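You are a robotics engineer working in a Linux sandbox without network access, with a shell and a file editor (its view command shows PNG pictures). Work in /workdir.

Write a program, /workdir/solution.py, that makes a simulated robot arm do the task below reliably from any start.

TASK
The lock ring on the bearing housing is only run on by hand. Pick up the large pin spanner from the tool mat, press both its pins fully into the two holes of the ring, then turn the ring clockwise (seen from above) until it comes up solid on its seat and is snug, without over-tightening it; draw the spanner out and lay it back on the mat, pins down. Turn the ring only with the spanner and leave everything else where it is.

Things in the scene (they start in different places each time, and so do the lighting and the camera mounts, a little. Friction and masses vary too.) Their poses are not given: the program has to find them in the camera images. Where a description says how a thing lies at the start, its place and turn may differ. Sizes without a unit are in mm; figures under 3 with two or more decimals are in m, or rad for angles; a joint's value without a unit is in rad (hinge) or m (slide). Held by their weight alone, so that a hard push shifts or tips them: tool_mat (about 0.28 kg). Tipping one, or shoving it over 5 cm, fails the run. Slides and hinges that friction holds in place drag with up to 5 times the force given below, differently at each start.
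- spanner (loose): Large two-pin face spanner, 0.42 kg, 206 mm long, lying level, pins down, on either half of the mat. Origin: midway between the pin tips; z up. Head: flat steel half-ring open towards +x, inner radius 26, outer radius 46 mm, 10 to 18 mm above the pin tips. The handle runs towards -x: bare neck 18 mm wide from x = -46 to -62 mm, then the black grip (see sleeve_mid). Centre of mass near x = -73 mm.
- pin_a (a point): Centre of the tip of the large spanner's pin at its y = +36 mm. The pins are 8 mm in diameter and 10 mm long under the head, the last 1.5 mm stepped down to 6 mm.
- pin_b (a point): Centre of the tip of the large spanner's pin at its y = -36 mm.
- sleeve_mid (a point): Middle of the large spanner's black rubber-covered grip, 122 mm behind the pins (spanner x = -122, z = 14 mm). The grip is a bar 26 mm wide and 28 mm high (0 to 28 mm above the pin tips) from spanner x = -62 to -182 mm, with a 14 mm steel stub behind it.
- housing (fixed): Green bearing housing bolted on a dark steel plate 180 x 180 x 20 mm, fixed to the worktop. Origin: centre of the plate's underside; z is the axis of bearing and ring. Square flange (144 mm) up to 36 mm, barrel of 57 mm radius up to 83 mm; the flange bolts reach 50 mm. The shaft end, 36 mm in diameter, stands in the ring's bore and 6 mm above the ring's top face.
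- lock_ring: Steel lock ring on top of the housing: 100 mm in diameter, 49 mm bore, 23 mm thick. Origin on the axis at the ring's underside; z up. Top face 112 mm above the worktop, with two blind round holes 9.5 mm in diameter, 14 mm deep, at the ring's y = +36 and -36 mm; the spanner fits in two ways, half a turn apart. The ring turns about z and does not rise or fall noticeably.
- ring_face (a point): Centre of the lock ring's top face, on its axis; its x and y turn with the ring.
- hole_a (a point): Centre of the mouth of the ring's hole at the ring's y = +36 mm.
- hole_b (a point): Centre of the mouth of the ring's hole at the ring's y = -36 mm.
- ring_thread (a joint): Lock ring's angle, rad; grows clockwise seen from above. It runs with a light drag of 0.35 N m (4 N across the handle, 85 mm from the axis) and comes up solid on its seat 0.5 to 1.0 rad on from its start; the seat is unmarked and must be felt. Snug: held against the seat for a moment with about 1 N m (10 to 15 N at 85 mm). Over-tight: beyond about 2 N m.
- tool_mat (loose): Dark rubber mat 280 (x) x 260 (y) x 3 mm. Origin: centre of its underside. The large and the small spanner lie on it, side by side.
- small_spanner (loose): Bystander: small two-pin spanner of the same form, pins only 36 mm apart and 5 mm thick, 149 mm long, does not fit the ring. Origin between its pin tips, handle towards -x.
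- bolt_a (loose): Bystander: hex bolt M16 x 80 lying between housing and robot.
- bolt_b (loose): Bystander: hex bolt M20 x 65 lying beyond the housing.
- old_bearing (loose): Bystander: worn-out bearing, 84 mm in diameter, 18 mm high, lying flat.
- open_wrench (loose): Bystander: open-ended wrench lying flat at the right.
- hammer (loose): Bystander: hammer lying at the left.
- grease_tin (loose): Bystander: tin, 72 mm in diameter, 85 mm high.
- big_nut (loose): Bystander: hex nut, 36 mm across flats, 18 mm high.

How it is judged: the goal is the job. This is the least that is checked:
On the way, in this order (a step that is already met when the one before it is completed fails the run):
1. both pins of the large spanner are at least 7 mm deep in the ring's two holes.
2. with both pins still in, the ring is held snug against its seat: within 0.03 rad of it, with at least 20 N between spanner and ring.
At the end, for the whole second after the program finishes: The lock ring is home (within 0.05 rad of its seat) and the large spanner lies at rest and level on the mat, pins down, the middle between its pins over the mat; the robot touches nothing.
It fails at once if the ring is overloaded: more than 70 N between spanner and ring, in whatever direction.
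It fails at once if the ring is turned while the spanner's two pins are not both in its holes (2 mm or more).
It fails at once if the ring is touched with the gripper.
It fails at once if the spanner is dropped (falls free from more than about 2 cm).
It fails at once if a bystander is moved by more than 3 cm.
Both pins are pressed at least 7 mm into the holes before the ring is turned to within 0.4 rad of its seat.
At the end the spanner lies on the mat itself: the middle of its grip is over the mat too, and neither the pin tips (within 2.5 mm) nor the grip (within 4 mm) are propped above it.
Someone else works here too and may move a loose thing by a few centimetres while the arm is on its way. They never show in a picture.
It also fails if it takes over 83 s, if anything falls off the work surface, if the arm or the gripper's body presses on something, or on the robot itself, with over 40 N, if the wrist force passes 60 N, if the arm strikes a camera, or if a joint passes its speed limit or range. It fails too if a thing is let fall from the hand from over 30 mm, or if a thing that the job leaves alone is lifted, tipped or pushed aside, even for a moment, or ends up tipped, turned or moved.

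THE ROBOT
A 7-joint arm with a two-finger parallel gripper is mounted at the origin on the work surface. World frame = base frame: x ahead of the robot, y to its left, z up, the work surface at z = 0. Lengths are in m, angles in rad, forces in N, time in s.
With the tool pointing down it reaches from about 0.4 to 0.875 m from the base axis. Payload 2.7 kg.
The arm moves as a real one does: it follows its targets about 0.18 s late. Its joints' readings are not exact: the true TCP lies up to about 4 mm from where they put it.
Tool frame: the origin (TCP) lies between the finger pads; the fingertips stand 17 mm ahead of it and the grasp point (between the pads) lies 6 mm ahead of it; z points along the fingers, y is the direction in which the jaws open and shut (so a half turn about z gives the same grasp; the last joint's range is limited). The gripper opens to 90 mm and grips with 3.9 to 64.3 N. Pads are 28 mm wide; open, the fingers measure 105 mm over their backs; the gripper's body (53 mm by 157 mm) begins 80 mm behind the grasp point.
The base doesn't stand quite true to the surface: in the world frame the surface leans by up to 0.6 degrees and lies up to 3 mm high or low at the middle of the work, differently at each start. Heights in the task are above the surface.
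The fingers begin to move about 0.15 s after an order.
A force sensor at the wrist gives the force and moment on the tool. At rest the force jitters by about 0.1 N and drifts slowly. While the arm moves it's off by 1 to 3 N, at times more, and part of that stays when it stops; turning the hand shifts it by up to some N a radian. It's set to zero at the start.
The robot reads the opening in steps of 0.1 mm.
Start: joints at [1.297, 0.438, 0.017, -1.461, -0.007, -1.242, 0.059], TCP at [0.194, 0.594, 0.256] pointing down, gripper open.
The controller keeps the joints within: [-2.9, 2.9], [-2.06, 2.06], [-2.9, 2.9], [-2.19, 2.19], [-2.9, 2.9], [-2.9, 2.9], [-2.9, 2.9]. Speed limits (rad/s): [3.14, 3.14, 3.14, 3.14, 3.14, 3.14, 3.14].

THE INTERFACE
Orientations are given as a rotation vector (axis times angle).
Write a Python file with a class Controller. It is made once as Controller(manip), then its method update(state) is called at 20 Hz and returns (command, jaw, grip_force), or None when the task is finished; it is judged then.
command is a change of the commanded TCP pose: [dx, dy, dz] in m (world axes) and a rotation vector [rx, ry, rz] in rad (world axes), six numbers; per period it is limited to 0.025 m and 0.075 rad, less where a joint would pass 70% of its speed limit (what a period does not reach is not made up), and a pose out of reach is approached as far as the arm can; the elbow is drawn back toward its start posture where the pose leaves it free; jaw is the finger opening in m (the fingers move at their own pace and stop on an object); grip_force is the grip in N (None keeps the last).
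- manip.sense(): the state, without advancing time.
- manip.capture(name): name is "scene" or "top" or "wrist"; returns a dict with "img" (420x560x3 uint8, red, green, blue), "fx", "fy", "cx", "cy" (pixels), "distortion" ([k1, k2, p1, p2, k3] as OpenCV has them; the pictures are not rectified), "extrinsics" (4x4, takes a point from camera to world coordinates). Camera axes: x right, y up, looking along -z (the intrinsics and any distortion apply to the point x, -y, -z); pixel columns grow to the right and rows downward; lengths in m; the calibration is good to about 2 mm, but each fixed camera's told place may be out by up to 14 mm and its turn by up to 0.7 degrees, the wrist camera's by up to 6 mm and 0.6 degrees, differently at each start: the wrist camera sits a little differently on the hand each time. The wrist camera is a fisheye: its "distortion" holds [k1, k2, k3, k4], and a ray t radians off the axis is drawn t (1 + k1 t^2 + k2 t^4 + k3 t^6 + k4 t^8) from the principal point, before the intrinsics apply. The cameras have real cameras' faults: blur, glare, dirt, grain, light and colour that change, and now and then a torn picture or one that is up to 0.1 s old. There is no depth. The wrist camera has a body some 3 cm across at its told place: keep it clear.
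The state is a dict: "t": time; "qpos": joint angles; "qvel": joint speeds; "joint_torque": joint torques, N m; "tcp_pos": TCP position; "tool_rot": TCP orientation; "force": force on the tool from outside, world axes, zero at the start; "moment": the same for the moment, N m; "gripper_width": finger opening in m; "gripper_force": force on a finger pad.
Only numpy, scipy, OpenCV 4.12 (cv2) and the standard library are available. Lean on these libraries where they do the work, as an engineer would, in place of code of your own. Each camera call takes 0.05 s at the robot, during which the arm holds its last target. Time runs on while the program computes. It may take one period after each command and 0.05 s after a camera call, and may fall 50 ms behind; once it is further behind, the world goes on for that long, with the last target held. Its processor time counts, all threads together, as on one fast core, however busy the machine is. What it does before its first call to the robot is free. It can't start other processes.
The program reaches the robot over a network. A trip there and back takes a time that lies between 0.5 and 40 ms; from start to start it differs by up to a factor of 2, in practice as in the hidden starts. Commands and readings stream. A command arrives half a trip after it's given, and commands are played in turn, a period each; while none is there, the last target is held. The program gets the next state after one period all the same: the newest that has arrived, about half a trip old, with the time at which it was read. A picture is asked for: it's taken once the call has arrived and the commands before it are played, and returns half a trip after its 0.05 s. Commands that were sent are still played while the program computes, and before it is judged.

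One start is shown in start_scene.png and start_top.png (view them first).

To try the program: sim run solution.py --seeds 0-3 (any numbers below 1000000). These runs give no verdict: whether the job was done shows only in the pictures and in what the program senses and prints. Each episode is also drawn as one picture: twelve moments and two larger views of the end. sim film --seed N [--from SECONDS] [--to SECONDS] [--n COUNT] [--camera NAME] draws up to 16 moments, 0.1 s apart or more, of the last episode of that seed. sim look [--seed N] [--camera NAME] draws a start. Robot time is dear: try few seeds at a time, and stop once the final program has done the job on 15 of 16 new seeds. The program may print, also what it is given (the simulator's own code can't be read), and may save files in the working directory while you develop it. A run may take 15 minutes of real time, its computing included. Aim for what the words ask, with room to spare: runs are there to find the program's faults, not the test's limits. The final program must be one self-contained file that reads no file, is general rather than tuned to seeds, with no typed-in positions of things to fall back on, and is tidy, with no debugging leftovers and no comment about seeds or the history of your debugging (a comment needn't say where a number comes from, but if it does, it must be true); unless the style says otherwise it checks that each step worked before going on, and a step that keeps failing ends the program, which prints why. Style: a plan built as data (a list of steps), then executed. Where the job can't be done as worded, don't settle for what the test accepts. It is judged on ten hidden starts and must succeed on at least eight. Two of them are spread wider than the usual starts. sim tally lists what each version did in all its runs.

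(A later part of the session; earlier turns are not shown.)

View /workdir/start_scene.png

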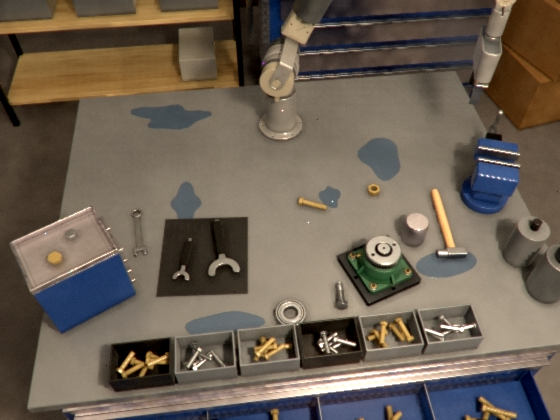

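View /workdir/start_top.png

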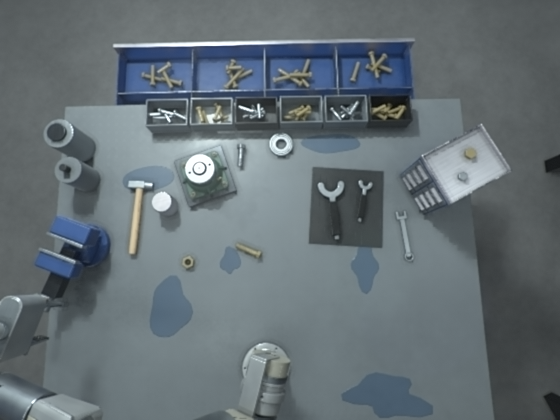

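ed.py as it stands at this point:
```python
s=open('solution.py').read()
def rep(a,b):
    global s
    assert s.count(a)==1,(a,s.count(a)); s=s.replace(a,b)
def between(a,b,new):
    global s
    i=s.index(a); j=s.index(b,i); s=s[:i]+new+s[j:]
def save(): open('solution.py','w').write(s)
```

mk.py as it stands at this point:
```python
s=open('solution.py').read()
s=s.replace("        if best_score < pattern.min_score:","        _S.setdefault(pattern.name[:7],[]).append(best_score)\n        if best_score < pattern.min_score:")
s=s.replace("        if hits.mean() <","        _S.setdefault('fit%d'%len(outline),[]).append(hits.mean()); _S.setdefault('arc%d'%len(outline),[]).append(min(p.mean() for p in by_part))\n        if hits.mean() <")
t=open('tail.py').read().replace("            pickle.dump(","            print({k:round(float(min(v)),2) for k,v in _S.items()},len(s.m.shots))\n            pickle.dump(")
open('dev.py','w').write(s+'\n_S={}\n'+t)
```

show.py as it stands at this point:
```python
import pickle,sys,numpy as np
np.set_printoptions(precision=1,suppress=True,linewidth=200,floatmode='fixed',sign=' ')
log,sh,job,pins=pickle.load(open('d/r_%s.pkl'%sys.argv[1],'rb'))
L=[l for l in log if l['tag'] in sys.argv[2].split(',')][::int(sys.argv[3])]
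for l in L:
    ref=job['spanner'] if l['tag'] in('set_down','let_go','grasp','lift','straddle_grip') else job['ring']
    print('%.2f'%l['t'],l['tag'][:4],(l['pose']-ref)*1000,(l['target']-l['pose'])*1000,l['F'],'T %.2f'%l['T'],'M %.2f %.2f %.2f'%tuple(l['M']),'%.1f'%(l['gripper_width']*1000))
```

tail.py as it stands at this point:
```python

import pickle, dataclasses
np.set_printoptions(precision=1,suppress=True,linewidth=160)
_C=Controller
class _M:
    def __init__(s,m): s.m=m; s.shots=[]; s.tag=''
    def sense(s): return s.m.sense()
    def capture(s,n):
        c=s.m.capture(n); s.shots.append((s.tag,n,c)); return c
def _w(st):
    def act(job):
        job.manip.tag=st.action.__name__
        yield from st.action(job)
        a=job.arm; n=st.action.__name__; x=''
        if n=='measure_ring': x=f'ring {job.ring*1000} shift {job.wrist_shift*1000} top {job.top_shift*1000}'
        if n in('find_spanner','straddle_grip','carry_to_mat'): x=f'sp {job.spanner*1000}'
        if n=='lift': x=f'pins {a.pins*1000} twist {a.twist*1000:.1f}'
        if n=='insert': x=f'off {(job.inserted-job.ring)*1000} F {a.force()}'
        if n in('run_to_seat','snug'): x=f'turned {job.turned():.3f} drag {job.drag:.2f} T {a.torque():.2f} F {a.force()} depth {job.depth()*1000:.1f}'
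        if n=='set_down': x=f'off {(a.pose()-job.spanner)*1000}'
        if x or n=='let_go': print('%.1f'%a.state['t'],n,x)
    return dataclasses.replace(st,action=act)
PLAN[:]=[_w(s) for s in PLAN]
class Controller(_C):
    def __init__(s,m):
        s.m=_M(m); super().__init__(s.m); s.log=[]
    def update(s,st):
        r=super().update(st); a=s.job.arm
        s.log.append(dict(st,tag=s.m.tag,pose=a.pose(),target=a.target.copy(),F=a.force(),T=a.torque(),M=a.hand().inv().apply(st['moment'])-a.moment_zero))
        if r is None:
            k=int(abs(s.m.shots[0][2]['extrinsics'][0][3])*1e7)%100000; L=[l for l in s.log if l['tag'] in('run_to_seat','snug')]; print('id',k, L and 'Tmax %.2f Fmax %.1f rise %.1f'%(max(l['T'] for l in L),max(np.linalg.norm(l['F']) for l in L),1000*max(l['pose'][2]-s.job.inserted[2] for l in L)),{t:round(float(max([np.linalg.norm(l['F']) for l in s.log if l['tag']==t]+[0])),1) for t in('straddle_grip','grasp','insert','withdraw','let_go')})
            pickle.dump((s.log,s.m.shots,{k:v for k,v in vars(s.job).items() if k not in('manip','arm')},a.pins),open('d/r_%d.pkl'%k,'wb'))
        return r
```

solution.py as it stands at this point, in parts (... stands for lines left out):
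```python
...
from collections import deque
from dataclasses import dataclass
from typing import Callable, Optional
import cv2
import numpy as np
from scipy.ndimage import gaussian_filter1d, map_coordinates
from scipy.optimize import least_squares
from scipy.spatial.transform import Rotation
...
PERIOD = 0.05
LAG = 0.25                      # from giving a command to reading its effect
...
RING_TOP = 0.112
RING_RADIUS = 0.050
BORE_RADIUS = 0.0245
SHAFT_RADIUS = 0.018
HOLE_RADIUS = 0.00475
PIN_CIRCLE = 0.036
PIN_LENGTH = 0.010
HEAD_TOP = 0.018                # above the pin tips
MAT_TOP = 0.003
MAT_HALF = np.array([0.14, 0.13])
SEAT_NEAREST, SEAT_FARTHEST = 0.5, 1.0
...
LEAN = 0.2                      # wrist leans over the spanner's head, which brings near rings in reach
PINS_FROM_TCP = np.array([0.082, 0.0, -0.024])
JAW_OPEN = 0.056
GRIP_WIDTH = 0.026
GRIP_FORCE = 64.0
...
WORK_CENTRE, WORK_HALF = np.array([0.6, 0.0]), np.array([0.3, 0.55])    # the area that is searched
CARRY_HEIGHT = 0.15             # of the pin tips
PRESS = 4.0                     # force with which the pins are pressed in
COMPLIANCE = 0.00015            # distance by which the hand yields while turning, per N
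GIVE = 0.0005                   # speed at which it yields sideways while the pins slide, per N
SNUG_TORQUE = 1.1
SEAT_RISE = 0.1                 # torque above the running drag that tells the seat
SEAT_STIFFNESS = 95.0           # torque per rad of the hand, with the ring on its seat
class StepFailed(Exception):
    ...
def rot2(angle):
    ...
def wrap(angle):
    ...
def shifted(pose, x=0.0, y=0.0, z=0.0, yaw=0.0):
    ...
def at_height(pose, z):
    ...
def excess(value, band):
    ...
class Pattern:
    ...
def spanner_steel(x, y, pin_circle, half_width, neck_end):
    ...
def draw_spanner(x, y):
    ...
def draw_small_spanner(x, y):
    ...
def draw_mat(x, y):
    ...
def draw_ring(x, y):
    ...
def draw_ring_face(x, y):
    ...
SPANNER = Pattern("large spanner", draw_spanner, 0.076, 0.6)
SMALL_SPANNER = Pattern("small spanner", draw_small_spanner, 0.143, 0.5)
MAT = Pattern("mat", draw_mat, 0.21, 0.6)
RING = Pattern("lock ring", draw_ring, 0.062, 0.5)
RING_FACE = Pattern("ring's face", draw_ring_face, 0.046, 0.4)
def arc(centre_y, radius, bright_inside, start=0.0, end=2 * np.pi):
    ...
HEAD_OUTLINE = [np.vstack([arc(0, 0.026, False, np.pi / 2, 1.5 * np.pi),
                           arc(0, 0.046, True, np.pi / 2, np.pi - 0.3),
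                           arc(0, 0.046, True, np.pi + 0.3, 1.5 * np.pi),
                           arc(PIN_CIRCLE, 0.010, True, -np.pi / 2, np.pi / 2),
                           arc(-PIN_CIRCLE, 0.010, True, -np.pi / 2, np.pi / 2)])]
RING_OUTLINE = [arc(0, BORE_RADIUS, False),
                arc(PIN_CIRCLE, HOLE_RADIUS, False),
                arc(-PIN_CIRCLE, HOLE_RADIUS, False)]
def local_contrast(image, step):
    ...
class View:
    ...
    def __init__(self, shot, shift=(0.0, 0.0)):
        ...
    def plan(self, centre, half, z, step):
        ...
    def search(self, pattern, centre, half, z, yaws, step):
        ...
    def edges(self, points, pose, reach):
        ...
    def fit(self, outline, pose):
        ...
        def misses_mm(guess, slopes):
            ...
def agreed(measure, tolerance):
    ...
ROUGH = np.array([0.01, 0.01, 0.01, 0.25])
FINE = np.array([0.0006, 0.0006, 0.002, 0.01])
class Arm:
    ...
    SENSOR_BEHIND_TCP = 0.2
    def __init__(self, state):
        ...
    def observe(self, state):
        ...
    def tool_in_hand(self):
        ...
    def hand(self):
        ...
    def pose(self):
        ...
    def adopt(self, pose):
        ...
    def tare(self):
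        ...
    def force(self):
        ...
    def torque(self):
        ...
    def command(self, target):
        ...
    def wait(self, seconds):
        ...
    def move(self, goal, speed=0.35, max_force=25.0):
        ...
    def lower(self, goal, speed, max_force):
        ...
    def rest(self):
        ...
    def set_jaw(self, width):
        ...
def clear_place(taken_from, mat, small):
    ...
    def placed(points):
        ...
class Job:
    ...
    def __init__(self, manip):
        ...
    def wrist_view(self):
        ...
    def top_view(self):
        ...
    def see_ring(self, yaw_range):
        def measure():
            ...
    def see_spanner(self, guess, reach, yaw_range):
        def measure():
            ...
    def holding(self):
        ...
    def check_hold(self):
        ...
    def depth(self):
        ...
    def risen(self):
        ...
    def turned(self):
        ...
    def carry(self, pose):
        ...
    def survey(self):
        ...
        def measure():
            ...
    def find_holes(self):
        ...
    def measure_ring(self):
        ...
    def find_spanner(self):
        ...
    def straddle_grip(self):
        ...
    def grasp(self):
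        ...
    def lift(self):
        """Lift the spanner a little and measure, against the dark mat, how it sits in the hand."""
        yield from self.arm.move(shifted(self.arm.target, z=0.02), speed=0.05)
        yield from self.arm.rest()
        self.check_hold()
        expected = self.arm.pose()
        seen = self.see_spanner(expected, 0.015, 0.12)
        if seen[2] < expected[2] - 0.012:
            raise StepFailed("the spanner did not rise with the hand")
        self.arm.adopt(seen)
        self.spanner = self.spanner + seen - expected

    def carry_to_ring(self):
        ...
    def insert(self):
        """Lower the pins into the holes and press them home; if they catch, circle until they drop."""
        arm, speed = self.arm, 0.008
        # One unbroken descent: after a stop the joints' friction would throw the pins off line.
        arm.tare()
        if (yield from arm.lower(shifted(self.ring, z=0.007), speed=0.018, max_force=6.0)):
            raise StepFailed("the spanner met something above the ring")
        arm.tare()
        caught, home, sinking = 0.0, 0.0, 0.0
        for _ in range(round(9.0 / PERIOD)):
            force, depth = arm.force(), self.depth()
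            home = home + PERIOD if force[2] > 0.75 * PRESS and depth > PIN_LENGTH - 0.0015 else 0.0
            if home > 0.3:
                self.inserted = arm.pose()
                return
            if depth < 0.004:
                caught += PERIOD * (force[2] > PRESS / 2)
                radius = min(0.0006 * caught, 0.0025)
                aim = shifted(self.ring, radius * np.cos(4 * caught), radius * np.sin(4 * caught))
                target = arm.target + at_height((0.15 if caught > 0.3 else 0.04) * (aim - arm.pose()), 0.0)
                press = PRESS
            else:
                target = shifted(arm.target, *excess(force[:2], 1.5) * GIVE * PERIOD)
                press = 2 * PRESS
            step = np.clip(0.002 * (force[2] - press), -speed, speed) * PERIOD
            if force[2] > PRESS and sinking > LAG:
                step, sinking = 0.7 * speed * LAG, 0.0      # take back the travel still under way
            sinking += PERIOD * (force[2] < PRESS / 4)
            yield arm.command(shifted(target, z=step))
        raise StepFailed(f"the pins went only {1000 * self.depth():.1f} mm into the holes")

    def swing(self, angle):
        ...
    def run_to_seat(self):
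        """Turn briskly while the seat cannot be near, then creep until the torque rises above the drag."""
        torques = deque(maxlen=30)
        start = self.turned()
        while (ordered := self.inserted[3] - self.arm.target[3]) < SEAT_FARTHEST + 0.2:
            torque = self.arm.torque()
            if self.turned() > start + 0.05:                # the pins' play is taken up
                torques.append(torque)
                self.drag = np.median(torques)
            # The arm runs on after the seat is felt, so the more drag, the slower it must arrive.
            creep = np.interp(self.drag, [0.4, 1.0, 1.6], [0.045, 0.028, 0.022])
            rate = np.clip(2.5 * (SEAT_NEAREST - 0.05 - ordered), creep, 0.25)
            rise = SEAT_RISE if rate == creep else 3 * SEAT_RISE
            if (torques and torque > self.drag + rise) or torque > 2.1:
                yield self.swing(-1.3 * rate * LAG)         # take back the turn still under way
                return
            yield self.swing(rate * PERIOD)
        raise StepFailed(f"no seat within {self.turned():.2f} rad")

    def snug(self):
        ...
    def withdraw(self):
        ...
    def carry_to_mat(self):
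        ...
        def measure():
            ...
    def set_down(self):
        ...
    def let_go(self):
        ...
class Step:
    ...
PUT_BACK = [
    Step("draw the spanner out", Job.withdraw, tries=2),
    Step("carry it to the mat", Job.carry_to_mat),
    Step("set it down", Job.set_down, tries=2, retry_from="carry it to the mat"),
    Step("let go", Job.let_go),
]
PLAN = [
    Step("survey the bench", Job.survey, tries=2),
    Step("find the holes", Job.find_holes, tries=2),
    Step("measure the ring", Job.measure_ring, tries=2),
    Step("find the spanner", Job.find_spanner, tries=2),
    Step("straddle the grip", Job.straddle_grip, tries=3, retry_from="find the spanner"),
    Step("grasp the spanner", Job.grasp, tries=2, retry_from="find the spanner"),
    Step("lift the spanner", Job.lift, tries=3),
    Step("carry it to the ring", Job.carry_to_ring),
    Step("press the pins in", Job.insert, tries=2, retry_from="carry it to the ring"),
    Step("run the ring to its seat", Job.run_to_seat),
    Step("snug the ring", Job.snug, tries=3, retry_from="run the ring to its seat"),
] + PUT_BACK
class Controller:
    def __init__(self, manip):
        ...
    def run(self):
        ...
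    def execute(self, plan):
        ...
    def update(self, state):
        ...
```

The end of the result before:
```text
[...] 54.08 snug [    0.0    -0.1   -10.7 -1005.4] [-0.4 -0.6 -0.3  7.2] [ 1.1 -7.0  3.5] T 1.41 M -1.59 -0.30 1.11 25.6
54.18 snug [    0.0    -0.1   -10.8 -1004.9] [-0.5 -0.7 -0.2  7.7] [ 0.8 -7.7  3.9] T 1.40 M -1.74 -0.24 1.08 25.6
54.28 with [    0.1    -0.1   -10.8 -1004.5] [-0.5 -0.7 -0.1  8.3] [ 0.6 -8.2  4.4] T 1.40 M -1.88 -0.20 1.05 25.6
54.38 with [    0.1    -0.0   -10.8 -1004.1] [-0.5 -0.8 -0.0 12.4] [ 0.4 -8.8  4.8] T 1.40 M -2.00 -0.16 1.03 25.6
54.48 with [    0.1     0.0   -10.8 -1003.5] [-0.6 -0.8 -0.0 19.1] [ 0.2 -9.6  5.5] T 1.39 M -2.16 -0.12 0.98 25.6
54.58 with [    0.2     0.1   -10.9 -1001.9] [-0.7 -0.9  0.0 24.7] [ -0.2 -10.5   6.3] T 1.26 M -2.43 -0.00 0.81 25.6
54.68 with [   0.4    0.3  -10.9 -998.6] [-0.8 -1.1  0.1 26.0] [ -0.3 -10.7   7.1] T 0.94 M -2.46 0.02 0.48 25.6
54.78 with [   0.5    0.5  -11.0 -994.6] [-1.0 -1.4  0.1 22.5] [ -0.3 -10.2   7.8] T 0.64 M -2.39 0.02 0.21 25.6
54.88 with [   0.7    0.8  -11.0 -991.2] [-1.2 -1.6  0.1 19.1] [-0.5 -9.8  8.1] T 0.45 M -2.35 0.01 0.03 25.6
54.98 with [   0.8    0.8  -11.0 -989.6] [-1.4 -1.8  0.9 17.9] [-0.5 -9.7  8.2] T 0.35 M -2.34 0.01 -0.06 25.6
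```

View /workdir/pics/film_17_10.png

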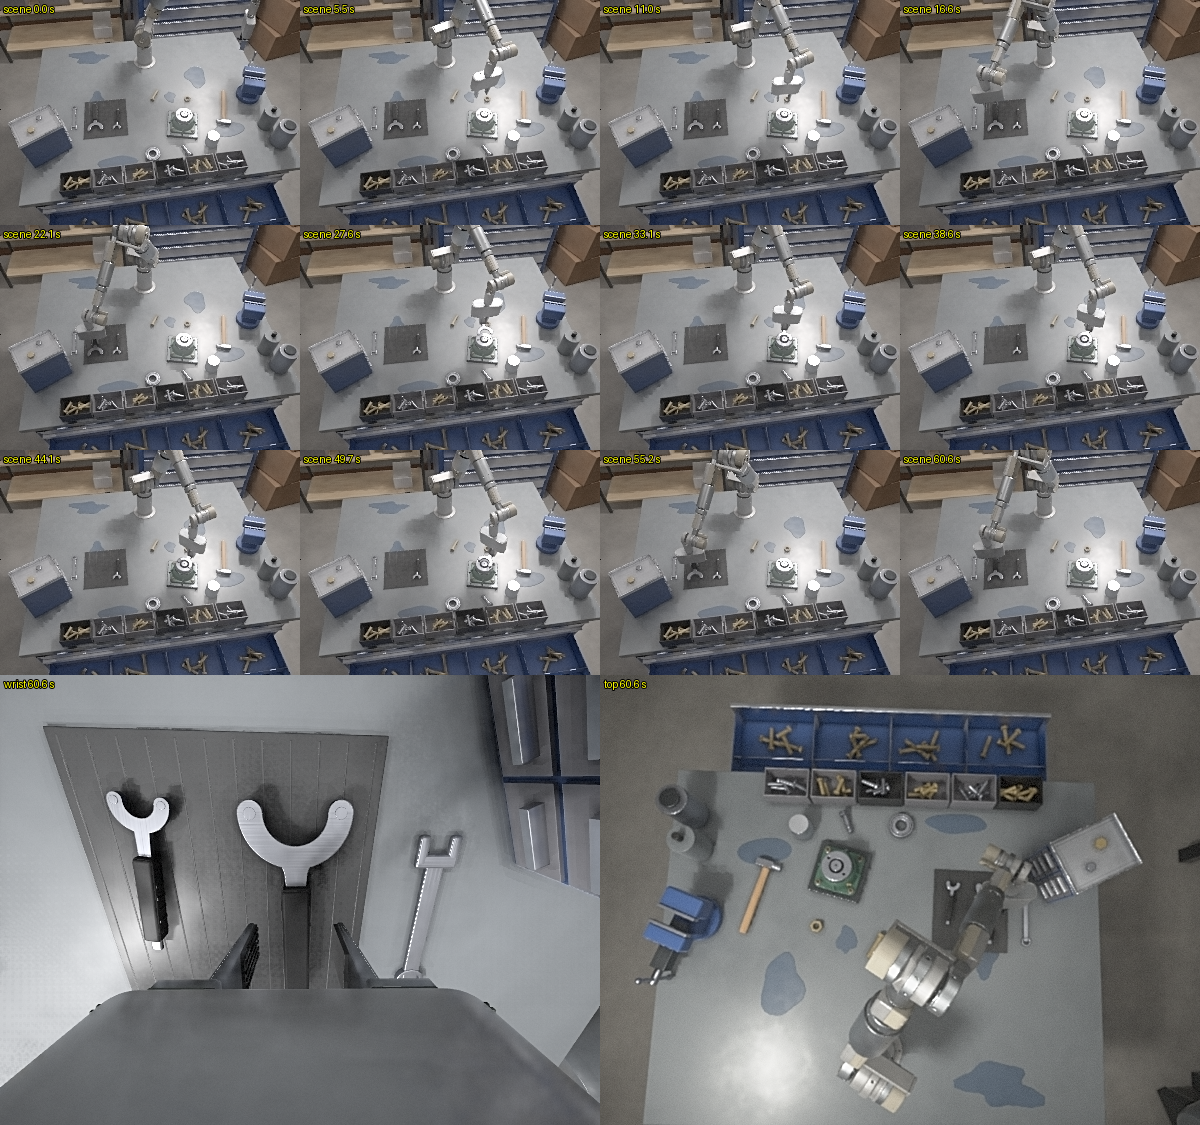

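```bash
cd /workdir; cat > e5.py <<'E'
from ed import *
rep("yield self.swing(-1.3 * rate * LAG)         # take back the turn still under way","yield self.swing(self.turned() - ordered - 0.003)   # take back the turn still under way")
rep("else 6.0","else 8.0")
rep("self.see_spanner(expected, 0.015, 0.12)","self.see_spanner(expected, 0.04, 0.12)")
rep('''                self.inserted = arm.pose()
''','''                self.inserted = arm.pose()
                self.ring[:2] += excess((self.inserted - self.ring)[:2], 0.0005)    # the holes outrank the camera
''')
save()
E
python3 e5.py; python3 mk.py
python3 - <<'E'
s=open('/workdir/dev.py').read()
s=s.replace("        if x or n==","""        if n=='find_spanner' and not hasattr(job,'inj'): job.inj=1; job.spanner=job.spanner+[.025,-.03,0,.2]
        if n=='lift': job.ring=job.ring+[.0016,-.0014,0,0]
        if x or n==""")
open('/workdir/inj.py','w').write(s)
E
sim run inj.py --seeds 1,4 | grep -v drawn; python3 show.py 34995 insert 3 | tail -45
```

```text
seed 1: ran (63.53 s, 1.2 s of it while the program computed)
  peaks (forces smoothed over 0.04 s; joint_speed as a share of its limit): {'wrist_N': 16.29, 'joint_speed': 0.3}
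  printed:
    10.6 measure_ring ring [476.9  93.5 110.8 613.9] shift [ 1.6 -3.5] top [ 10.9 -20.5]
    14.3 find_spanner sp [ 660.6 -218.9   -0.8  -31.7]
    21.1 straddle_grip sp [ 661.2 -218.9   -0.7  -30.2]
    23.4 lift pins [ 82.6  -0.3 -25.2] twist 2.9
    Trying again to press the pins in: the pins went only 1.5 mm into the holes.
    Giving up, could not press the pins in: the pins went only 7.2 mm into the holes.
    id 34995 [] {'straddle_grip': 2.5, 'grasp': 3.5, 'insert': 16.8, 'withdraw': 0.0, 'let_go': 0.0}
    {'lock ri': 0.82, 'large s': 0.84, "ring's ": 0.89, 'fit3': 1.0, 'arc3': 1.0, 'fit1': 0.95, 'arc1': 0.95, 'mat': 0.86, 'small s': 0.86} 22
seed 4: ran (63.94 s, 1.3 s of it while the program computed)
  peaks (forces smoothed over 0.04 s; joint_speed as a share of its limit): {'wrist_N': 13.24, 'joint_speed': 0.32}
  printed:
    12.3 measure_ring ring [ 557.9  267.2  106.3 -139.5] shift [-0.8  0.3] top [7.9 0.2]
    15.7 find_spanner sp [ 671.1 -191.6   -4.5   99.4]
    22.2 straddle_grip sp [ 672.1 -191.6   -3.6   98. ]
    24.5 lift pins [ 82.8  -0.5 -27.4] twist 1.8
    Trying again to press the pins in: the pins went only 4.0 mm into the holes.
    Giving up, could not press the pins in: the pins went only 2.6 mm into the holes.
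    id 29068 [] {'straddle_grip': 2.2, 'grasp': 1.3, 'insert': 14.2, 'withdraw': 0.0, 'let_go': 0.0}
    {'lock ri': 0.82, 'large s': 0.82, "ring's ": 0.86, 'fit3': 0.94, 'arc3': 0.92, 'fit1': 0.9, 'arc1': 0.9, 'mat': 0.84, 'small s': 0.81} 22
2 run
55.37 inse [ 190.8 -310.0   32.5 -642.1] [ -3.0  -1.0 -43.1   1.1] [ 0.4 -0.0  1.0] T -0.00 M -0.00 -0.08 -0.01 25.6
55.52 inse [ 189.7 -310.3   11.0 -641.3] [ -2.0  -0.8 -50.9   0.3] [-0.4 -0.5  0.4] T 0.02 M -0.01 0.03 0.00 25.6
55.67 inse [ 188.7 -310.2  -17.0 -641.5] [ -0.9  -0.9 -50.6   0.5] [-0.5 -0.0  0.4] T 0.00 M -0.01 0.01 0.00 25.6
55.82 inse [ 188.5 -310.2  -45.8 -641.6] [ -0.8  -0.9 -42.5   0.6] [ 0.4 -0.7 -0.3] T 0.03 M -0.01 0.00 -0.00 25.6
55.97 inse [ 188.2 -310.2  -71.8 -641.5] [ -0.5  -0.9 -26.8   0.5] [-0.2 -0.0 -0.9] T 0.00 M -0.01 -0.01 0.00 25.6
56.12 inse [ 187.8 -310.3  -90.1 -641.2] [-0.0 -0.7 -9.3  0.3] [ 0.2 -0.5 -0.9] T 0.02 M -0.01 -0.00 0.00 25.6
56.27 inse [ 187.8 -310.5  -97.2 -641.1] [ 0.0 -0.5 -2.1  0.2] [-0.2 -0.3 -0.6] T 0.01 M -0.01 0.00 -0.00 25.6
56.42 inse [ 188.1 -310.8  -98.3 -641.1] [-0.3 -0.3 -1.1  0.1] [-0.1 -0.4  0.1] T 0.01 M -0.02 -0.01 -0.00 25.6
56.57 inse [ 187.7 -310.7  -99.2 -641.0] [ 0.0 -0.4 -0.2  0.0] [-0.1 -0.4 -0.3] T 0.02 M -0.01 0.01 0.00 25.6
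56.72 inse [ 187.4 -310.6 -100.1 -641.0] [ 0.3 -0.5  0.7  0.1] [-0.0 -0.2 -0.1] T 0.00 M -0.02 0.01 -0.01 25.6
56.87 inse [ 187.1 -310.5 -100.8 -641.0] [ 0.6 -0.5  1.4  0.0] [-0.1 -0.2  0.2] T 0.00 M -0.01 0.00 -0.01 25.6
57.02 inse [ 186.9 -310.5 -101.5 -641.0] [ 0.9 -0.6  2.1  0.1] [-0.3 -0.2 -0.5] T 0.01 M -0.00 0.00 0.00 25.6
57.17 inse [ 187.3 -310.6 -100.1 -641.0] [ 0.4 -0.5  0.7  0.0] [-0.2 -0.1 -0.1] T 0.01 M -0.01 -0.00 0.00 25.6
57.32 inse [ 187.7 -310.7  -98.9 -641.0] [ 0.0 -0.4 -0.5  0.0] [-0.1 -0.1 -0.3] T 0.00 M -0.01 -0.00 -0.00 25.6
57.47 inse [ 187.8 -310.7  -98.4 -641.0] [-0.1 -0.4 -0.9  0.0] [-0.1 -0.2 -0.1] T 0.00 M -0.01 0.00 -0.00 25.6
57.62 inse [ 188.1 -310.7  -98.3 -640.9] [-0.4 -0.3 -1.1 -0.0] [-0.2 -0.2 -0.0] T 0.01 M -0.00 0.01 0.01 25.6
57.77 inse [ 188.1 -310.7  -98.3 -640.9] [-0.4 -0.3 -1.9 -0.0] [ 0.0  0.1 -0.1] T -0.01 M -0.01 -0.00 -0.00 25.6
57.92 inse [ 188.0 -310.7  -98.5 -641.0] [-0.3 -0.4 -2.9  0.0] [ 0.0  0.2  0.0] T -0.00 M -0.00 -0.00 0.00 25.6
58.07 inse [ 188.1 -310.8  -99.0 -641.0] [-0.5 -0.4 -3.6  0.0] [-0.1 -0.0  0.0] T -0.00 M -0.01 -0.01 -0.00 25.6
58.22 inse [ 188.3 -310.9  -99.6 -641.0] [-0.7 -0.3 -4.2  0.0] [-0.2  0.0  0.0] T 0.00 M -0.01 0.00 0.00 25.6
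58.37 inse [ 188.5 -311.0 -100.1 -641.0] [-0.9 -0.2 -4.9  0.0] [-0.1  0.1  0.2] T -0.00 M -0.00 0.01 0.00 25.6
58.52 inse [ 188.6 -311.1 -100.6 -641.0] [-1.2 -0.1 -5.5  0.0] [-0.1 -0.0  0.0] T -0.00 M -0.00 0.01 -0.00 25.6
58.67 inse [ 188.8 -311.1 -101.2 -640.9] [-1.5 -0.1 -6.2  0.0] [-0.1 -0.2 -0.0] T 0.00 M -0.00 0.00 -0.01 25.6
58.82 inse [ 188.5 -311.1 -103.0 -641.0] [-1.3 -0.1 -5.6  0.0] [ 0.2 -0.1 -0.2] T 0.01 M -0.00 0.01 0.00 25.6
58.97 inse [ 187.8 -310.9 -105.7 -640.9] [-0.6 -0.3 -4.0  0.0] [-0.1  0.0 -0.1] T -0.00 M -0.00 0.00 0.00 25.6
59.12 inse [ 187.5 -310.9 -107.6 -640.9] [-0.3 -0.3 -3.4  0.0] [-0.1 -0.4 -0.0] T 0.01 M -0.00 -0.00 -0.00 25.6
59.27 inse [ 187.4 -310.9 -109.0 -640.9] [-0.2 -0.4 -3.2  0.0] [-0.2 -0.0  0.1] T -0.00 M -0.01 0.00 -0.00 25.6
59.42 inse [ 187.4 -310.9 -110.2 -641.0] [-0.2 -0.4 -3.1  0.0] [ 0.0 -0.2 -0.0] T 0.01 M -0.00 0.00 0.00 25.6
59.57 inse [ 187.5 -310.9 -111.3 -640.9] [-0.2 -0.4 -3.3  0.0] [ 0.5  0.1  2.4] T -0.05 M 0.05 0.24 -0.04 25.6
59.72 inse [ 187.5 -310.9 -111.4 -641.0] [-0.2 -0.4 -1.2  0.0] [-2.4  1.8  9.1] T -0.17 M 0.33 1.07 -0.10 25.6
59.87 inse [ 187.5 -310.9 -111.4 -640.8] [-0.2 -0.4 -1.1 -0.1] [-3.0  3.1 14.6] T -0.28 M 0.54 1.43 -0.15 25.8
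60.02 inse [ 188.1 -311.4 -111.6 -640.7] [-0.8  0.1 -0.9 -0.2] [-0.1 -0.3  4.1] T 0.01 M -0.01 0.14 -0.00 39.5
60.17 inse [ 187.8 -311.2 -112.0 -641.0] [-0.5 -0.1 -0.5  0.1] [-0.2 -0.4  4.1] T 0.02 M -0.00 0.13 0.00 54.4
60.32 inse [ 187.5 -311.0 -112.3 -640.9] [-0.2 -0.2 -0.3  0.0] [ 0.0 -0.3  4.1] T 0.01 M -0.00 0.12 -0.00 55.9
60.47 inse [ 187.6 -311.0 -112.4 -640.9] [-0.2 -0.3 -0.1 -0.0] [ 0.1 -0.5  4.2] T 0.02 M 0.00 0.12 -0.00 56.0
60.62 inse [ 187.5 -310.9 -112.6 -640.9] [-0.2 -0.3  2.3 -0.0] [-0.0 -0.3  4.2] T 0.01 M -0.00 0.11 -0.00 56.0
60.77 inse [ 187.5 -310.9 -112.7 -640.8] [-0.2 -0.4 13.4 -0.1] [-0.1 -0.3  4.2] T 0.01 M -0.01 0.11 -0.01 56.0
60.92 inse [ 185.8 -310.3 -110.3 -640.9] [ 1.6 -0.9 27.7  0.0] [ 0.1  0.0  3.4] T -0.01 M -0.01 0.11 -0.00 56.0
61.07 inse [ 183.4 -309.8  -97.8 -641.7] [ 3.9 -1.5 31.9  0.8] [-1.0  0.1  3.6] T -0.01 M -0.00 0.13 -0.00 56.0
61.22 inse [ 185.6 -310.5  -78.5 -642.4] [ 1.7 -0.7 23.7  1.4] [-0.7  0.1  4.0] T -0.00 M -0.01 0.11 0.00 56.0
61.37 inse [ 187.3 -310.9  -61.8 -641.7] [ 0.1 -0.4  9.3  0.8] [-0.3 -0.4  4.3] T 0.01 M -0.01 0.11 -0.01 56.0
61.52 inse [ 187.7 -310.9  -53.2 -641.6] [-0.4 -0.4  0.6  0.7] [ 0.1 -0.6  4.4] T 0.01 M -0.01 0.12 -0.01 56.0
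61.67 inse [ 187.4 -311.0  -51.9 -640.9] [-0.1 -0.3 -0.7 -0.1] [ 0.1 -0.3  4.3] T 0.01 M -0.01 0.12 -0.00 56.0
61.82 inse [ 187.3 -310.9  -51.9 -640.6] [ 0.0 -0.4 -0.7 -0.3] [ 0.1 -0.3  4.2] T 0.01 M -0.01 0.11 -0.00 56.0
61.97 inse [ 187.3 -310.8  -51.9 -640.2] [ 0.0 -0.5 -0.6 -0.7] [-0.0 -0.2  4.3] T 0.00 M -0.01 0.11 -0.01 56.0
```

```bash
cd /workdir; python3 show.py 34995 insert 4 | awk '($1>29.3 && $1<36)||($1>43&&$1<52)'; echo; python3 show.py 29068 insert 5 | awk '$1>31 && $1<40'
```

```text
29.33 inse [-0.4 -0.0  8.1 -0.0] [-0.1 -0.4 -3.8  0.0] [-0.4 -0.1 -0.1] T 0.00 M 0.00 -0.00 -0.00 25.6
29.53 inse [-0.3 -0.0  5.9  0.0] [-0.1 -0.4 -3.1 -0.0] [ 0.0 -0.1 -0.0] T -0.00 M 0.00 0.00 -0.01 25.6
29.73 inse [-0.2 -0.0  4.3  0.0] [-0.2 -0.4 -3.2  0.0] [-0.1  0.1  0.0] T -0.01 M -0.00 0.00 -0.00 25.6
29.93 inse [-0.2 -0.0  2.7 -0.0] [-0.2 -0.4 -3.2  0.0] [-0.2 -0.1 -0.1] T 0.00 M -0.00 -0.00 -0.00 25.6
30.13 inse [-0.2 -0.0  1.1 -0.0] [-0.2 -0.4 -3.1  0.0] [-0.2  0.0 -0.1] T -0.00 M 0.01 0.01 -0.00 25.6
30.33 inse [-0.2  0.0 -0.5  0.1] [-0.2 -0.4 -3.1 -0.0] [-0.2  0.2  0.0] T 0.00 M 0.03 -0.00 0.01 25.6
30.53 inse [-0.2  0.0 -2.0  0.2] [-0.2 -0.4 -2.9 -0.2] [-0.4  0.5  2.1] T 0.01 M 0.17 -0.00 0.03 25.6
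30.73 inse [ 0.1  0.1 -3.0  0.1] [-0.4 -0.5 -0.1 -0.1] [-1.7  1.7  7.3] T -0.01 M 0.52 0.05 0.06 25.6
30.93 inse [-0.0  0.1 -3.0  0.2] [-0.3 -0.5  1.1 -0.3] [ 0.4  0.7  6.6] T 0.01 M 0.35 -0.36 0.04 25.6
31.13 inse [-0.2  0.0 -2.9  0.1] [-0.3 -0.4  1.9 -0.3] [ 0.6  0.4  6.1] T -0.01 M 0.26 -0.40 0.01 25.6
31.33 inse [-1.7 -0.5 -2.8 -0.4] [ 1.7  0.2  2.6  0.3] [ 1.2 -0.2  5.2] T -0.02 M 0.06 -0.54 -0.03 25.6
31.53 inse [-1.9 -0.4 -2.0 -0.2] [ 3.0  0.1  1.3  0.2] [ 0.1  0.3  1.1] T 0.02 M 0.11 -0.09 0.03 25.6
31.73 inse [-0.3 -0.3 -0.8 -0.1] [ 2.0 -0.2 -1.5  0.2] [-0.5  0.9 -0.0] T 0.00 M 0.16 0.02 0.04 25.6
31.93 inse [ 0.9 -0.5 -0.0 -0.3] [ 0.4 -0.2 -3.9  0.6] [-0.1  0.0 -0.2] T 0.01 M -0.00 -0.01 0.01 25.6
32.13 inse [ 2.1 -0.4  0.1  0.2] [-1.6 -0.3 -5.6  0.1] [-0.4 -0.4 -0.1] T 0.03 M -0.06 0.01 0.01 25.6
32.33 inse [ 3.3  0.2 -1.0  0.3] [-4.6 -1.3 -3.9 -0.1] [-1.3  0.2  5.5] T 0.03 M 0.25 -0.02 0.04 25.6
32.53 inse [ 3.7  0.3 -1.9  0.3] [-6.9 -2.0 -1.5 -0.3] [ 1.3 -0.7 10.5] T -0.08 M 0.18 -0.85 -0.11 25.6
32.73 inse [ 2.7  0.2 -2.3  0.1] [-7.3 -1.9  0.6 -0.2] [ 1.6 -0.8 13.1] T -0.06 M 0.28 -1.00 -0.09 25.6
32.93 inse [ 1.2 -0.2 -2.1  0.6] [-6.4 -1.1  2.0 -0.8] [ 0.8 -0.4 10.7] T -0.01 M 0.21 -0.70 -0.03 25.6
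33.13 inse [-2.6 -0.3 -2.1  0.6] [-2.2 -0.2  2.3 -1.3] [ 1.7  0.3  1.7] T -0.01 M 0.14 -0.62 0.00 25.6
33.33 inse [-5.3  0.1 -0.3  1.4] [ 2.8 -0.1 -1.0 -2.9] [-0.7  0.2  1.0] T -0.03 M 0.07 0.03 -0.02 25.6
33.53 inse [-5.4 -0.6 -0.2 -0.8] [ 6.2  1.6 -2.4 -0.6] [-0.2  0.2  0.3] T -0.01 M 0.05 -0.02 0.00 25.6
33.73 inse [-3.1  0.2 -0.1 -1.8] [ 6.6  1.5 -4.1  1.4] [-0.5  0.1 -0.1] T -0.00 M 0.00 0.01 0.00 25.6
33.93 inse [ 0.7  1.2 -2.3 -1.8] [ 3.0  0.6 -1.6  2.4] [-5.4  2.0  4.7] T 0.08 M 0.58 0.89 0.16 25.6
34.13 inse [ 0.6  1.2 -3.6 -0.9] [ 2.2  0.5  1.2  2.4] [-10.5   3.5  12.4] T -0.01 M 0.92 1.67 0.14 25.6
34.33 inse [ 0.6  1.2 -3.4 -0.2] [ 1.1 -0.2  2.7  2.0] [-9.0  2.9 11.3] T -0.01 M 0.76 1.41 0.11 25.6
34.53 inse [ 0.6  1.1 -3.3 -0.2] [ 0.1 -1.3  4.2  2.0] [-5.6  4.1 10.0] T -0.05 M 1.03 0.72 0.13 25.6
34.73 inse [ 0.6  1.1 -2.4  1.2] [-0.3 -2.9  4.1  0.2] [-2.0  2.8  3.1] T -0.01 M 0.73 0.22 0.10 25.6
34.93 inse [ 0.8 -0.3  0.5  0.5] [-0.7 -2.6 -0.4  0.3] [-0.8  0.0 -0.2] T -0.01 M 0.04 0.06 -0.01 25.6
35.13 inse [ 1.2 -1.1  1.8  1.2] [-1.5 -2.2 -3.2 -1.0] [-0.2 -0.0  0.0] T 0.00 M -0.01 -0.01 0.00 25.6
35.33 inse [ 1.4 -1.4  1.8  1.4] [-2.2 -2.1 -4.9 -2.1] [-0.6  0.1 -0.1] T -0.01 M 0.02 0.05 -0.01 25.6
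35.53 inse [ 0.5 -1.9  0.3  1.1] [-1.9 -1.5 -4.9 -2.4] [-0.3 -0.2 -0.0] T 0.01 M 0.00 0.01 0.00 25.6
35.73 inse [ 0.0 -2.2 -0.8  0.9] [-1.1 -0.8 -4.6 -2.8] [-0.2  0.6  3.8] T -0.01 M 0.26 -0.16 0.02 25.6
35.93 inse [-0.0 -2.4 -1.5  0.3] [-0.1  0.3 -1.6 -2.6] [-0.6  1.4  8.5] T 0.00 M 0.59 -0.29 0.06 25.6
43.08 inse [-0.1  0.4 -1.7  0.1] [-0.2 -0.9 -3.1 -0.6] [-0.1 -0.2 -0.1] T 0.00 M -0.00 0.01 -0.00 25.6
43.28 inse [ 0.3  0.8 -2.9 -0.2] [-0.6 -1.3 -1.2 -0.3] [-0.3  0.2  4.1] T -0.02 M 0.14 -0.13 -0.01 25.6
43.48 inse [ 0.3  0.8 -3.4  0.5] [-0.6 -1.5  0.5 -1.0] [-1.3  0.1  7.4] T -0.02 M 0.16 -0.03 -0.02 25.6
43.68 inse [ 0.3  0.8 -3.4  0.8] [-0.8 -1.8  1.8 -1.7] [-1.3 -0.1  7.3] T -0.03 M 0.13 -0.02 -0.04 25.6
43.88 inse [-0.3  0.7 -3.4  1.2] [-0.6 -2.2  2.9 -2.7] [ 1.3 -0.5  6.1] T 0.02 M -0.04 -0.54 0.00 25.6
44.08 inse [-1.9  0.4 -2.8  1.1] [ 1.9 -2.2  0.7 -3.3] [ 1.2  0.2 -0.3] T -0.03 M 0.09 -0.26 -0.02 25.6
44.28 inse [-1.9 -0.7 -2.1 -0.2] [ 2.8 -1.1 -1.7 -2.3] [ 1.2  0.8 -0.4] T 0.01 M 0.20 -0.23 0.04 25.6
44.48 inse [-1.9 -1.0 -2.1 -0.5] [ 3.6 -0.4 -3.3 -1.8] [ 3.2  3.2 -0.7] T -0.03 M 0.73 -0.68 0.11 25.6
44.68 inse [-0.4 -0.9 -2.0 -0.9] [ 2.6  0.1 -4.9 -1.0] [-0.3  5.0  0.2] T 0.01 M 1.15 0.06 0.22 25.6
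44.88 inse [-0.0 -0.8 -3.6 -1.5] [ 2.0  0.2 -1.2  0.6] [-3.9  6.6  9.8] T -0.03 M 1.55 0.42 0.26 25.6
45.08 inse [ 0.1 -0.7 -3.6 -1.5] [ 1.8  0.3  0.3  1.5] [-5.3  7.7  9.5] T -0.04 M 1.74 0.73 0.29 25.6
45.28 inse [ 0.3 -0.6 -3.5 -0.9] [ 1.8  0.3  1.8  1.5] [-5.2  8.0  8.6] T -0.05 M 1.80 0.80 0.29 25.6
45.48 inse [ 0.3 -0.6 -3.0 -0.5] [ 2.1  0.6  2.2  1.6] [-3.9  7.6  5.0] T -0.04 M 1.74 0.66 0.28 25.6
45.68 inse [ 0.4 -0.6 -2.6 -0.6] [ 2.2  1.4  1.5  1.9] [-3.3  7.5  2.3] T -0.04 M 1.74 0.62 0.29 25.6
45.88 inse [ 0.4 -0.6 -2.4 -0.6] [ 2.2  2.3  0.4  2.3] [-3.4  7.6  1.5] T -0.04 M 1.77 0.66 0.29 25.6
46.08 inse [ 0.4 -0.6 -2.4 -0.6] [ 2.2  3.1 -0.5  2.7] [-3.4  7.8  1.6] T -0.04 M 1.76 0.67 0.30 25.6
46.28 inse [ 0.4 -0.6 -2.5 -1.2] [ 2.2  4.1 -1.5  3.8] [-3.3  8.0  1.6] T -0.02 M 1.83 0.66 0.32 25.6
46.48 inse [ 0.5 -0.5 -2.5 -2.9] [ 2.1  4.9 -2.4  6.9] [-3.5  7.5  1.9] T 0.04 M 1.72 0.69 0.36 25.6
46.68 inse [ 0.5 -0.5 -2.5 -3.7] [ 2.1  5.8 -3.2  9.8] [-3.5  7.7  1.9] T 0.05 M 1.76 0.68 0.37 25.6
46.88 inse [ 0.6 -0.2 -2.9 -3.5] [ 1.6  6.3 -3.1 11.7] [-6.1  6.2  5.0] T -0.00 M 1.46 1.12 0.26 25.6
47.08 inse [ 0.6  0.1 -3.1 -3.1] [ 0.7  6.4 -1.9 13.3] [-7.4  4.7  6.5] T 0.01 M 1.12 1.36 0.21 25.6
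47.28 inse [ 0.6  0.6 -3.1 -2.5] [-0.5  5.7 -1.0 14.3] [-7.0  3.0  6.2] T 0.02 M 0.75 1.28 0.14 25.6
47.48 inse [ 0.6  0.8 -3.0 -1.9] [-1.3  4.3 -0.2 14.9] [-6.9  1.9  5.9] T 0.02 M 0.53 1.22 0.10 25.6
47.68 inse [ 0.6  0.9 -3.0 -1.3] [-1.6  2.8  0.6 15.3] [-6.4  2.0  5.9] T -0.02 M 0.51 1.14 0.06 25.6
47.88 inse [ 0.5  1.1 -2.8  1.6] [-1.0  1.3  0.9 12.1] [-5.3  1.2  4.2] T -0.08 M 0.33 0.98 -0.03 25.6
48.08 inse [ 0.5  1.2 -2.5  4.3] [-0.3  0.7  0.1  7.5] [-3.2  2.0  2.2] T -0.11 M 0.52 0.65 -0.03 25.6
48.28 inse [ 0.6  1.2 -2.0  5.2] [ 0.2  0.6 -1.8  3.6] [-4.1  1.9 -0.7] T -0.14 M 0.50 1.00 -0.06 25.6
48.48 inse [ 0.6  1.1 -2.3  6.1] [ 0.7  0.8 -2.9 -0.9] [-4.7  3.4  1.2] T -0.15 M 0.81 1.02 -0.01 25.6
48.68 inse [ 0.7  1.0 -2.4  5.2] [ 1.0  1.0 -3.5 -3.5] [-6.1  4.4  2.2] T -0.17 M 1.04 1.27 0.02 25.6
48.88 inse [ 0.8  0.9 -2.5  3.0] [ 0.5  1.7 -4.0 -3.6] [-6.7  5.9  3.0] T -0.13 M 1.39 1.41 0.12 25.6
49.08 inse [ 0.8  1.1 -2.7  0.5] [-0.8  1.8 -2.4 -1.9] [-8.2  3.2  4.7] T -0.03 M 0.89 1.62 0.10 25.6
49.28 inse [ 0.7  1.2 -2.8 -1.3] [-2.5  1.0 -1.9  0.3] [-6.1  2.2  4.9] T 0.01 M 0.70 1.16 0.10 25.6
49.48 inse [ 0.6  1.2 -2.8 -1.5] [-3.7 -0.8 -1.6  1.5] [-3.3  0.7  4.0] T 0.02 M 0.42 0.57 0.05 25.6
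49.68 inse [ 0.0  1.2 -2.5 -1.6] [-3.3 -3.0 -2.4  2.5] [ 0.6 -0.5  2.0] T 0.00 M 0.06 -0.22 -0.02 25.6
49.88 inse [-2.0  0.5 -3.4  1.6] [ 0.2 -4.0 -2.9 -0.6] [ 2.1  0.1  0.2] T -0.06 M 0.09 -0.44 -0.05 25.6
50.08 inse [-1.8  0.4 -3.4  5.9] [ 1.5 -5.7 -4.5 -7.6] [ 2.7  1.4 -0.1] T -0.08 M 0.35 -0.53 -0.02 25.6
50.28 inse [-1.0 -0.3 -3.7  7.9] [  2.0  -6.3  -5.6 -13.8] [  5.6  10.4   1.8] T -0.21 M 2.36 -1.28 0.23 25.6
50.48 inse [-0.8 -0.4 -5.4  6.2] [  1.6  -5.0  -5.5 -12.2] [  6.1  13.8   3.8] T -0.27 M 3.11 -1.47 0.32 25.6
50.68 inse [-0.8 -0.3 -6.7  5.8] [  1.1  -3.9  -5.9 -11.8] [  4.3  14.4   3.6] T -0.27 M 3.21 -1.08 0.35 25.6
50.88 inse [-0.7 -0.2 -7.9  4.6] [  0.4  -2.7  -2.8 -11.4] [  3.2  15.0   3.9] T -0.25 M 3.33 -0.81 0.39 25.6
51.08 inse [-0.7 -0.3 -8.3  1.8] [-0.2 -1.4  0.6 -9.4] [  3.7  15.2   3.1] T -0.15 M 3.40 -0.89 0.50 25.6
51.28 inse [-0.8 -0.4 -8.2 -1.7] [-0.7 -0.1  3.6 -6.4] [  5.3  13.9   2.1] T -0.13 M 3.12 -1.20 0.47 25.6
51.48 inse [-1.3 -0.2 -7.2 -5.3] [-0.2  0.7  5.5 -3.1] [ 7.7  7.9 -2.2] T 0.00 M 1.76 -1.55 0.35 25.6
51.68 inse [-1.7 -0.0 -4.8 -7.5] [ 0.5  1.3  6.1 -0.3] [ 8.0  3.7 -2.2] T 0.23 M 0.92 -1.63 0.39 25.6
51.88 inse [ -2.5  -0.5  -2.0 -10.8] [ 1.6  2.0  6.3  3.6] [ 4.3  0.9 -0.7] T 0.14 M 0.23 -0.87 0.18 25.6

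31.18 inse [-0.1 -0.1  4.0  0.0] [-0.2 -0.3 -3.0  0.0] [-0.1 -0.3  0.3] T 0.02 M -0.01 0.01 0.00 25.6
31.43 inse [-0.1 -0.0  2.1  0.0] [-0.2 -0.3 -2.9  0.0] [-0.2 -0.3  0.2] T 0.02 M -0.01 0.01 0.00 25.6
31.68 inse [-0.1 -0.0  0.2  0.0] [-0.2 -0.3 -2.8  0.0] [-0.1 -0.3  0.4] T 0.02 M -0.01 -0.00 0.00 25.6
31.93 inse [-0.2  0.2 -1.6  0.1] [-0.1 -0.6 -2.8 -0.1] [-0.4 -0.2  0.4] T 0.01 M 0.03 0.06 0.00 25.6
32.18 inse [-0.1  0.3 -2.8  0.5] [-0.1 -0.7 -0.6 -0.5] [-2.4 -0.0  5.2] T -0.04 M -0.10 0.29 -0.04 25.6
32.43 inse [-0.1  0.2 -3.0 -0.1] [ 0.0 -0.7  0.4 -0.0] [-2.2  0.6  5.7] T -0.02 M -0.01 0.20 -0.00 25.6
32.68 inse [-0.2  0.2 -2.9 -0.1] [-0.1 -0.6  1.2 -0.0] [-2.4  1.1  5.5] T -0.04 M 0.11 0.24 0.01 25.6
32.93 inse [-0.6 -0.2 -2.9  0.3] [ 0.3 -0.3  1.8 -0.5] [-0.6  2.2  5.0] T 0.02 M 0.40 -0.16 0.12 25.6
33.18 inse [-1.1 -0.5 -2.6  0.6] [ 1.4 -0.1  1.7 -1.2] [-0.8  2.9  3.0] T 0.00 M 0.55 0.01 0.12 25.6
33.43 inse [-1.0 -0.4 -2.0 -0.4] [ 2.2 -0.4 -0.2 -0.2] [-1.7  2.1  0.3] T -0.01 M 0.51 0.34 0.08 25.6
33.68 inse [-0.3 -0.2 -1.6  0.2] [ 1.9 -0.9 -2.7 -0.5] [-2.7  1.9 -0.2] T -0.04 M 0.48 0.60 0.04 25.6
33.93 inse [ 0.1 -0.0 -1.5  1.4] [ 1.8 -1.6 -4.7 -2.5] [-4.8  2.2  0.2] T -0.09 M 0.52 1.04 0.01 25.6
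34.18 inse [ 0.5  0.5 -1.6  0.9] [ 1.1 -2.8 -6.4 -3.0] [-7.1  0.9  0.4] T -0.11 M 0.26 1.54 -0.07 25.6
34.43 inse [ 0.8  1.0 -1.6  0.6] [ 0.4 -4.5 -8.1 -3.2] [-9.5 -0.2  0.5] T -0.10 M 0.02 2.02 -0.12 25.6
34.68 inse [ 0.8  1.1 -2.3  0.5] [-0.1 -5.9 -6.8 -3.4] [-11.3   1.6   4.8] T -0.17 M 0.27 2.27 -0.10 25.6
34.93 inse [ 0.8  1.0 -2.6  1.3] [ 0.1 -6.8 -5.4 -5.0] [-11.7   2.6   6.6] T -0.21 M 0.41 2.24 -0.11 25.6
35.18 inse [ 0.7  1.0 -2.6  1.3] [ 0.1 -7.0 -4.1 -6.0] [-11.9   3.1   6.6] T -0.22 M 0.50 2.27 -0.09 25.6
35.43 inse [ 0.7  1.0 -2.6  0.9] [-0.7 -6.8 -2.8 -6.4] [-11.8   3.3   6.6] T -0.21 M 0.58 2.25 -0.07 25.6
35.68 inse [ 0.7  1.0 -2.6  0.5] [-2.1 -7.2 -1.5 -6.5] [-11.5   3.8   6.5] T -0.20 M 0.63 2.20 -0.04 25.6
35.93 inse [ 0.5  0.3 -1.8 -0.3] [-3.3 -7.7 -2.2 -5.8] [-7.1  4.8  1.6] T -0.15 M 1.07 1.48 0.06 25.6
36.18 inse [-0.4 -0.7 -1.7 -0.8] [-3.2 -7.3 -4.1 -4.8] [-4.5  7.3  0.9] T -0.10 M 1.59 0.95 0.21 25.6
36.43 inse [-0.6 -0.7 -2.3  0.4] [-3.0 -7.9 -3.9 -6.0] [-5.1  8.1  4.6] T -0.13 M 1.64 0.93 0.22 25.6
36.68 inse [-0.6 -0.7 -2.4  1.3] [-1.7 -8.4 -3.3 -7.6] [-5.2  7.9  5.1] T -0.14 M 1.57 0.92 0.20 25.6
36.93 inse [-0.6 -0.7 -2.4  1.7] [ 0.1 -7.8 -2.7 -9.2] [-5.3  7.6  5.0] T -0.15 M 1.51 0.95 0.18 25.6
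37.18 inse [-0.6 -0.6 -2.3  1.7] [  1.2  -6.0  -2.3 -10.5] [-6.0  7.3  4.7] T -0.14 M 1.44 1.07 0.17 25.6
37.43 inse [-0.3 -0.6 -1.6 -0.6] [ 0.7 -4.0 -4.1 -8.7] [-7.4  6.3  0.3] T -0.16 M 1.37 1.58 0.11 25.6
37.68 inse [-0.1 -0.6 -1.4 -4.0] [ 0.1 -2.1 -6.2 -3.1] [-6.7  5.9 -0.7] T -0.14 M 1.37 1.47 0.11 25.6
37.93 inse [ 0.1 -0.6 -1.9 -5.5] [-1.0 -0.3 -5.1  2.3] [-7.5  5.1  4.4] T -0.19 M 1.26 1.43 0.02 25.6
38.18 inse [-0.0 -0.1 -2.1 -5.1] [-2.6 -0.5 -5.1  5.9] [-3.2  2.2  2.2] T 0.04 M 0.45 0.59 0.13 25.6
38.43 inse [ 0.1  0.3 -2.5 -2.6] [-3.9 -2.3 -5.4  6.4] [-3.4  0.3  4.2] T 0.00 M 0.00 0.56 0.01 25.6
38.68 inse [-0.2  0.3 -4.0  2.9] [-3.3 -4.3 -2.2  0.5] [-2.0  3.1 11.8] T -0.06 M 0.34 -0.12 0.07 25.6
38.93 inse [-0.3  0.3 -4.1  5.1] [-3.2 -4.2 -0.1 -1.6] [-2.1  2.7 12.1] T -0.08 M 0.23 -0.10 0.04 25.6
39.18 inse [-0.3  0.3 -4.0  5.1] [-3.3 -4.0  1.9 -1.7] [-2.2  2.7 12.1] T -0.09 M 0.22 -0.10 0.03 25.6
39.43 inse [-0.6  0.1 -4.0  5.3] [-2.9 -3.6  3.7 -1.9] [  0.3   4.3  11.4] T -0.01 M 0.63 -0.59 0.18 25.6
```

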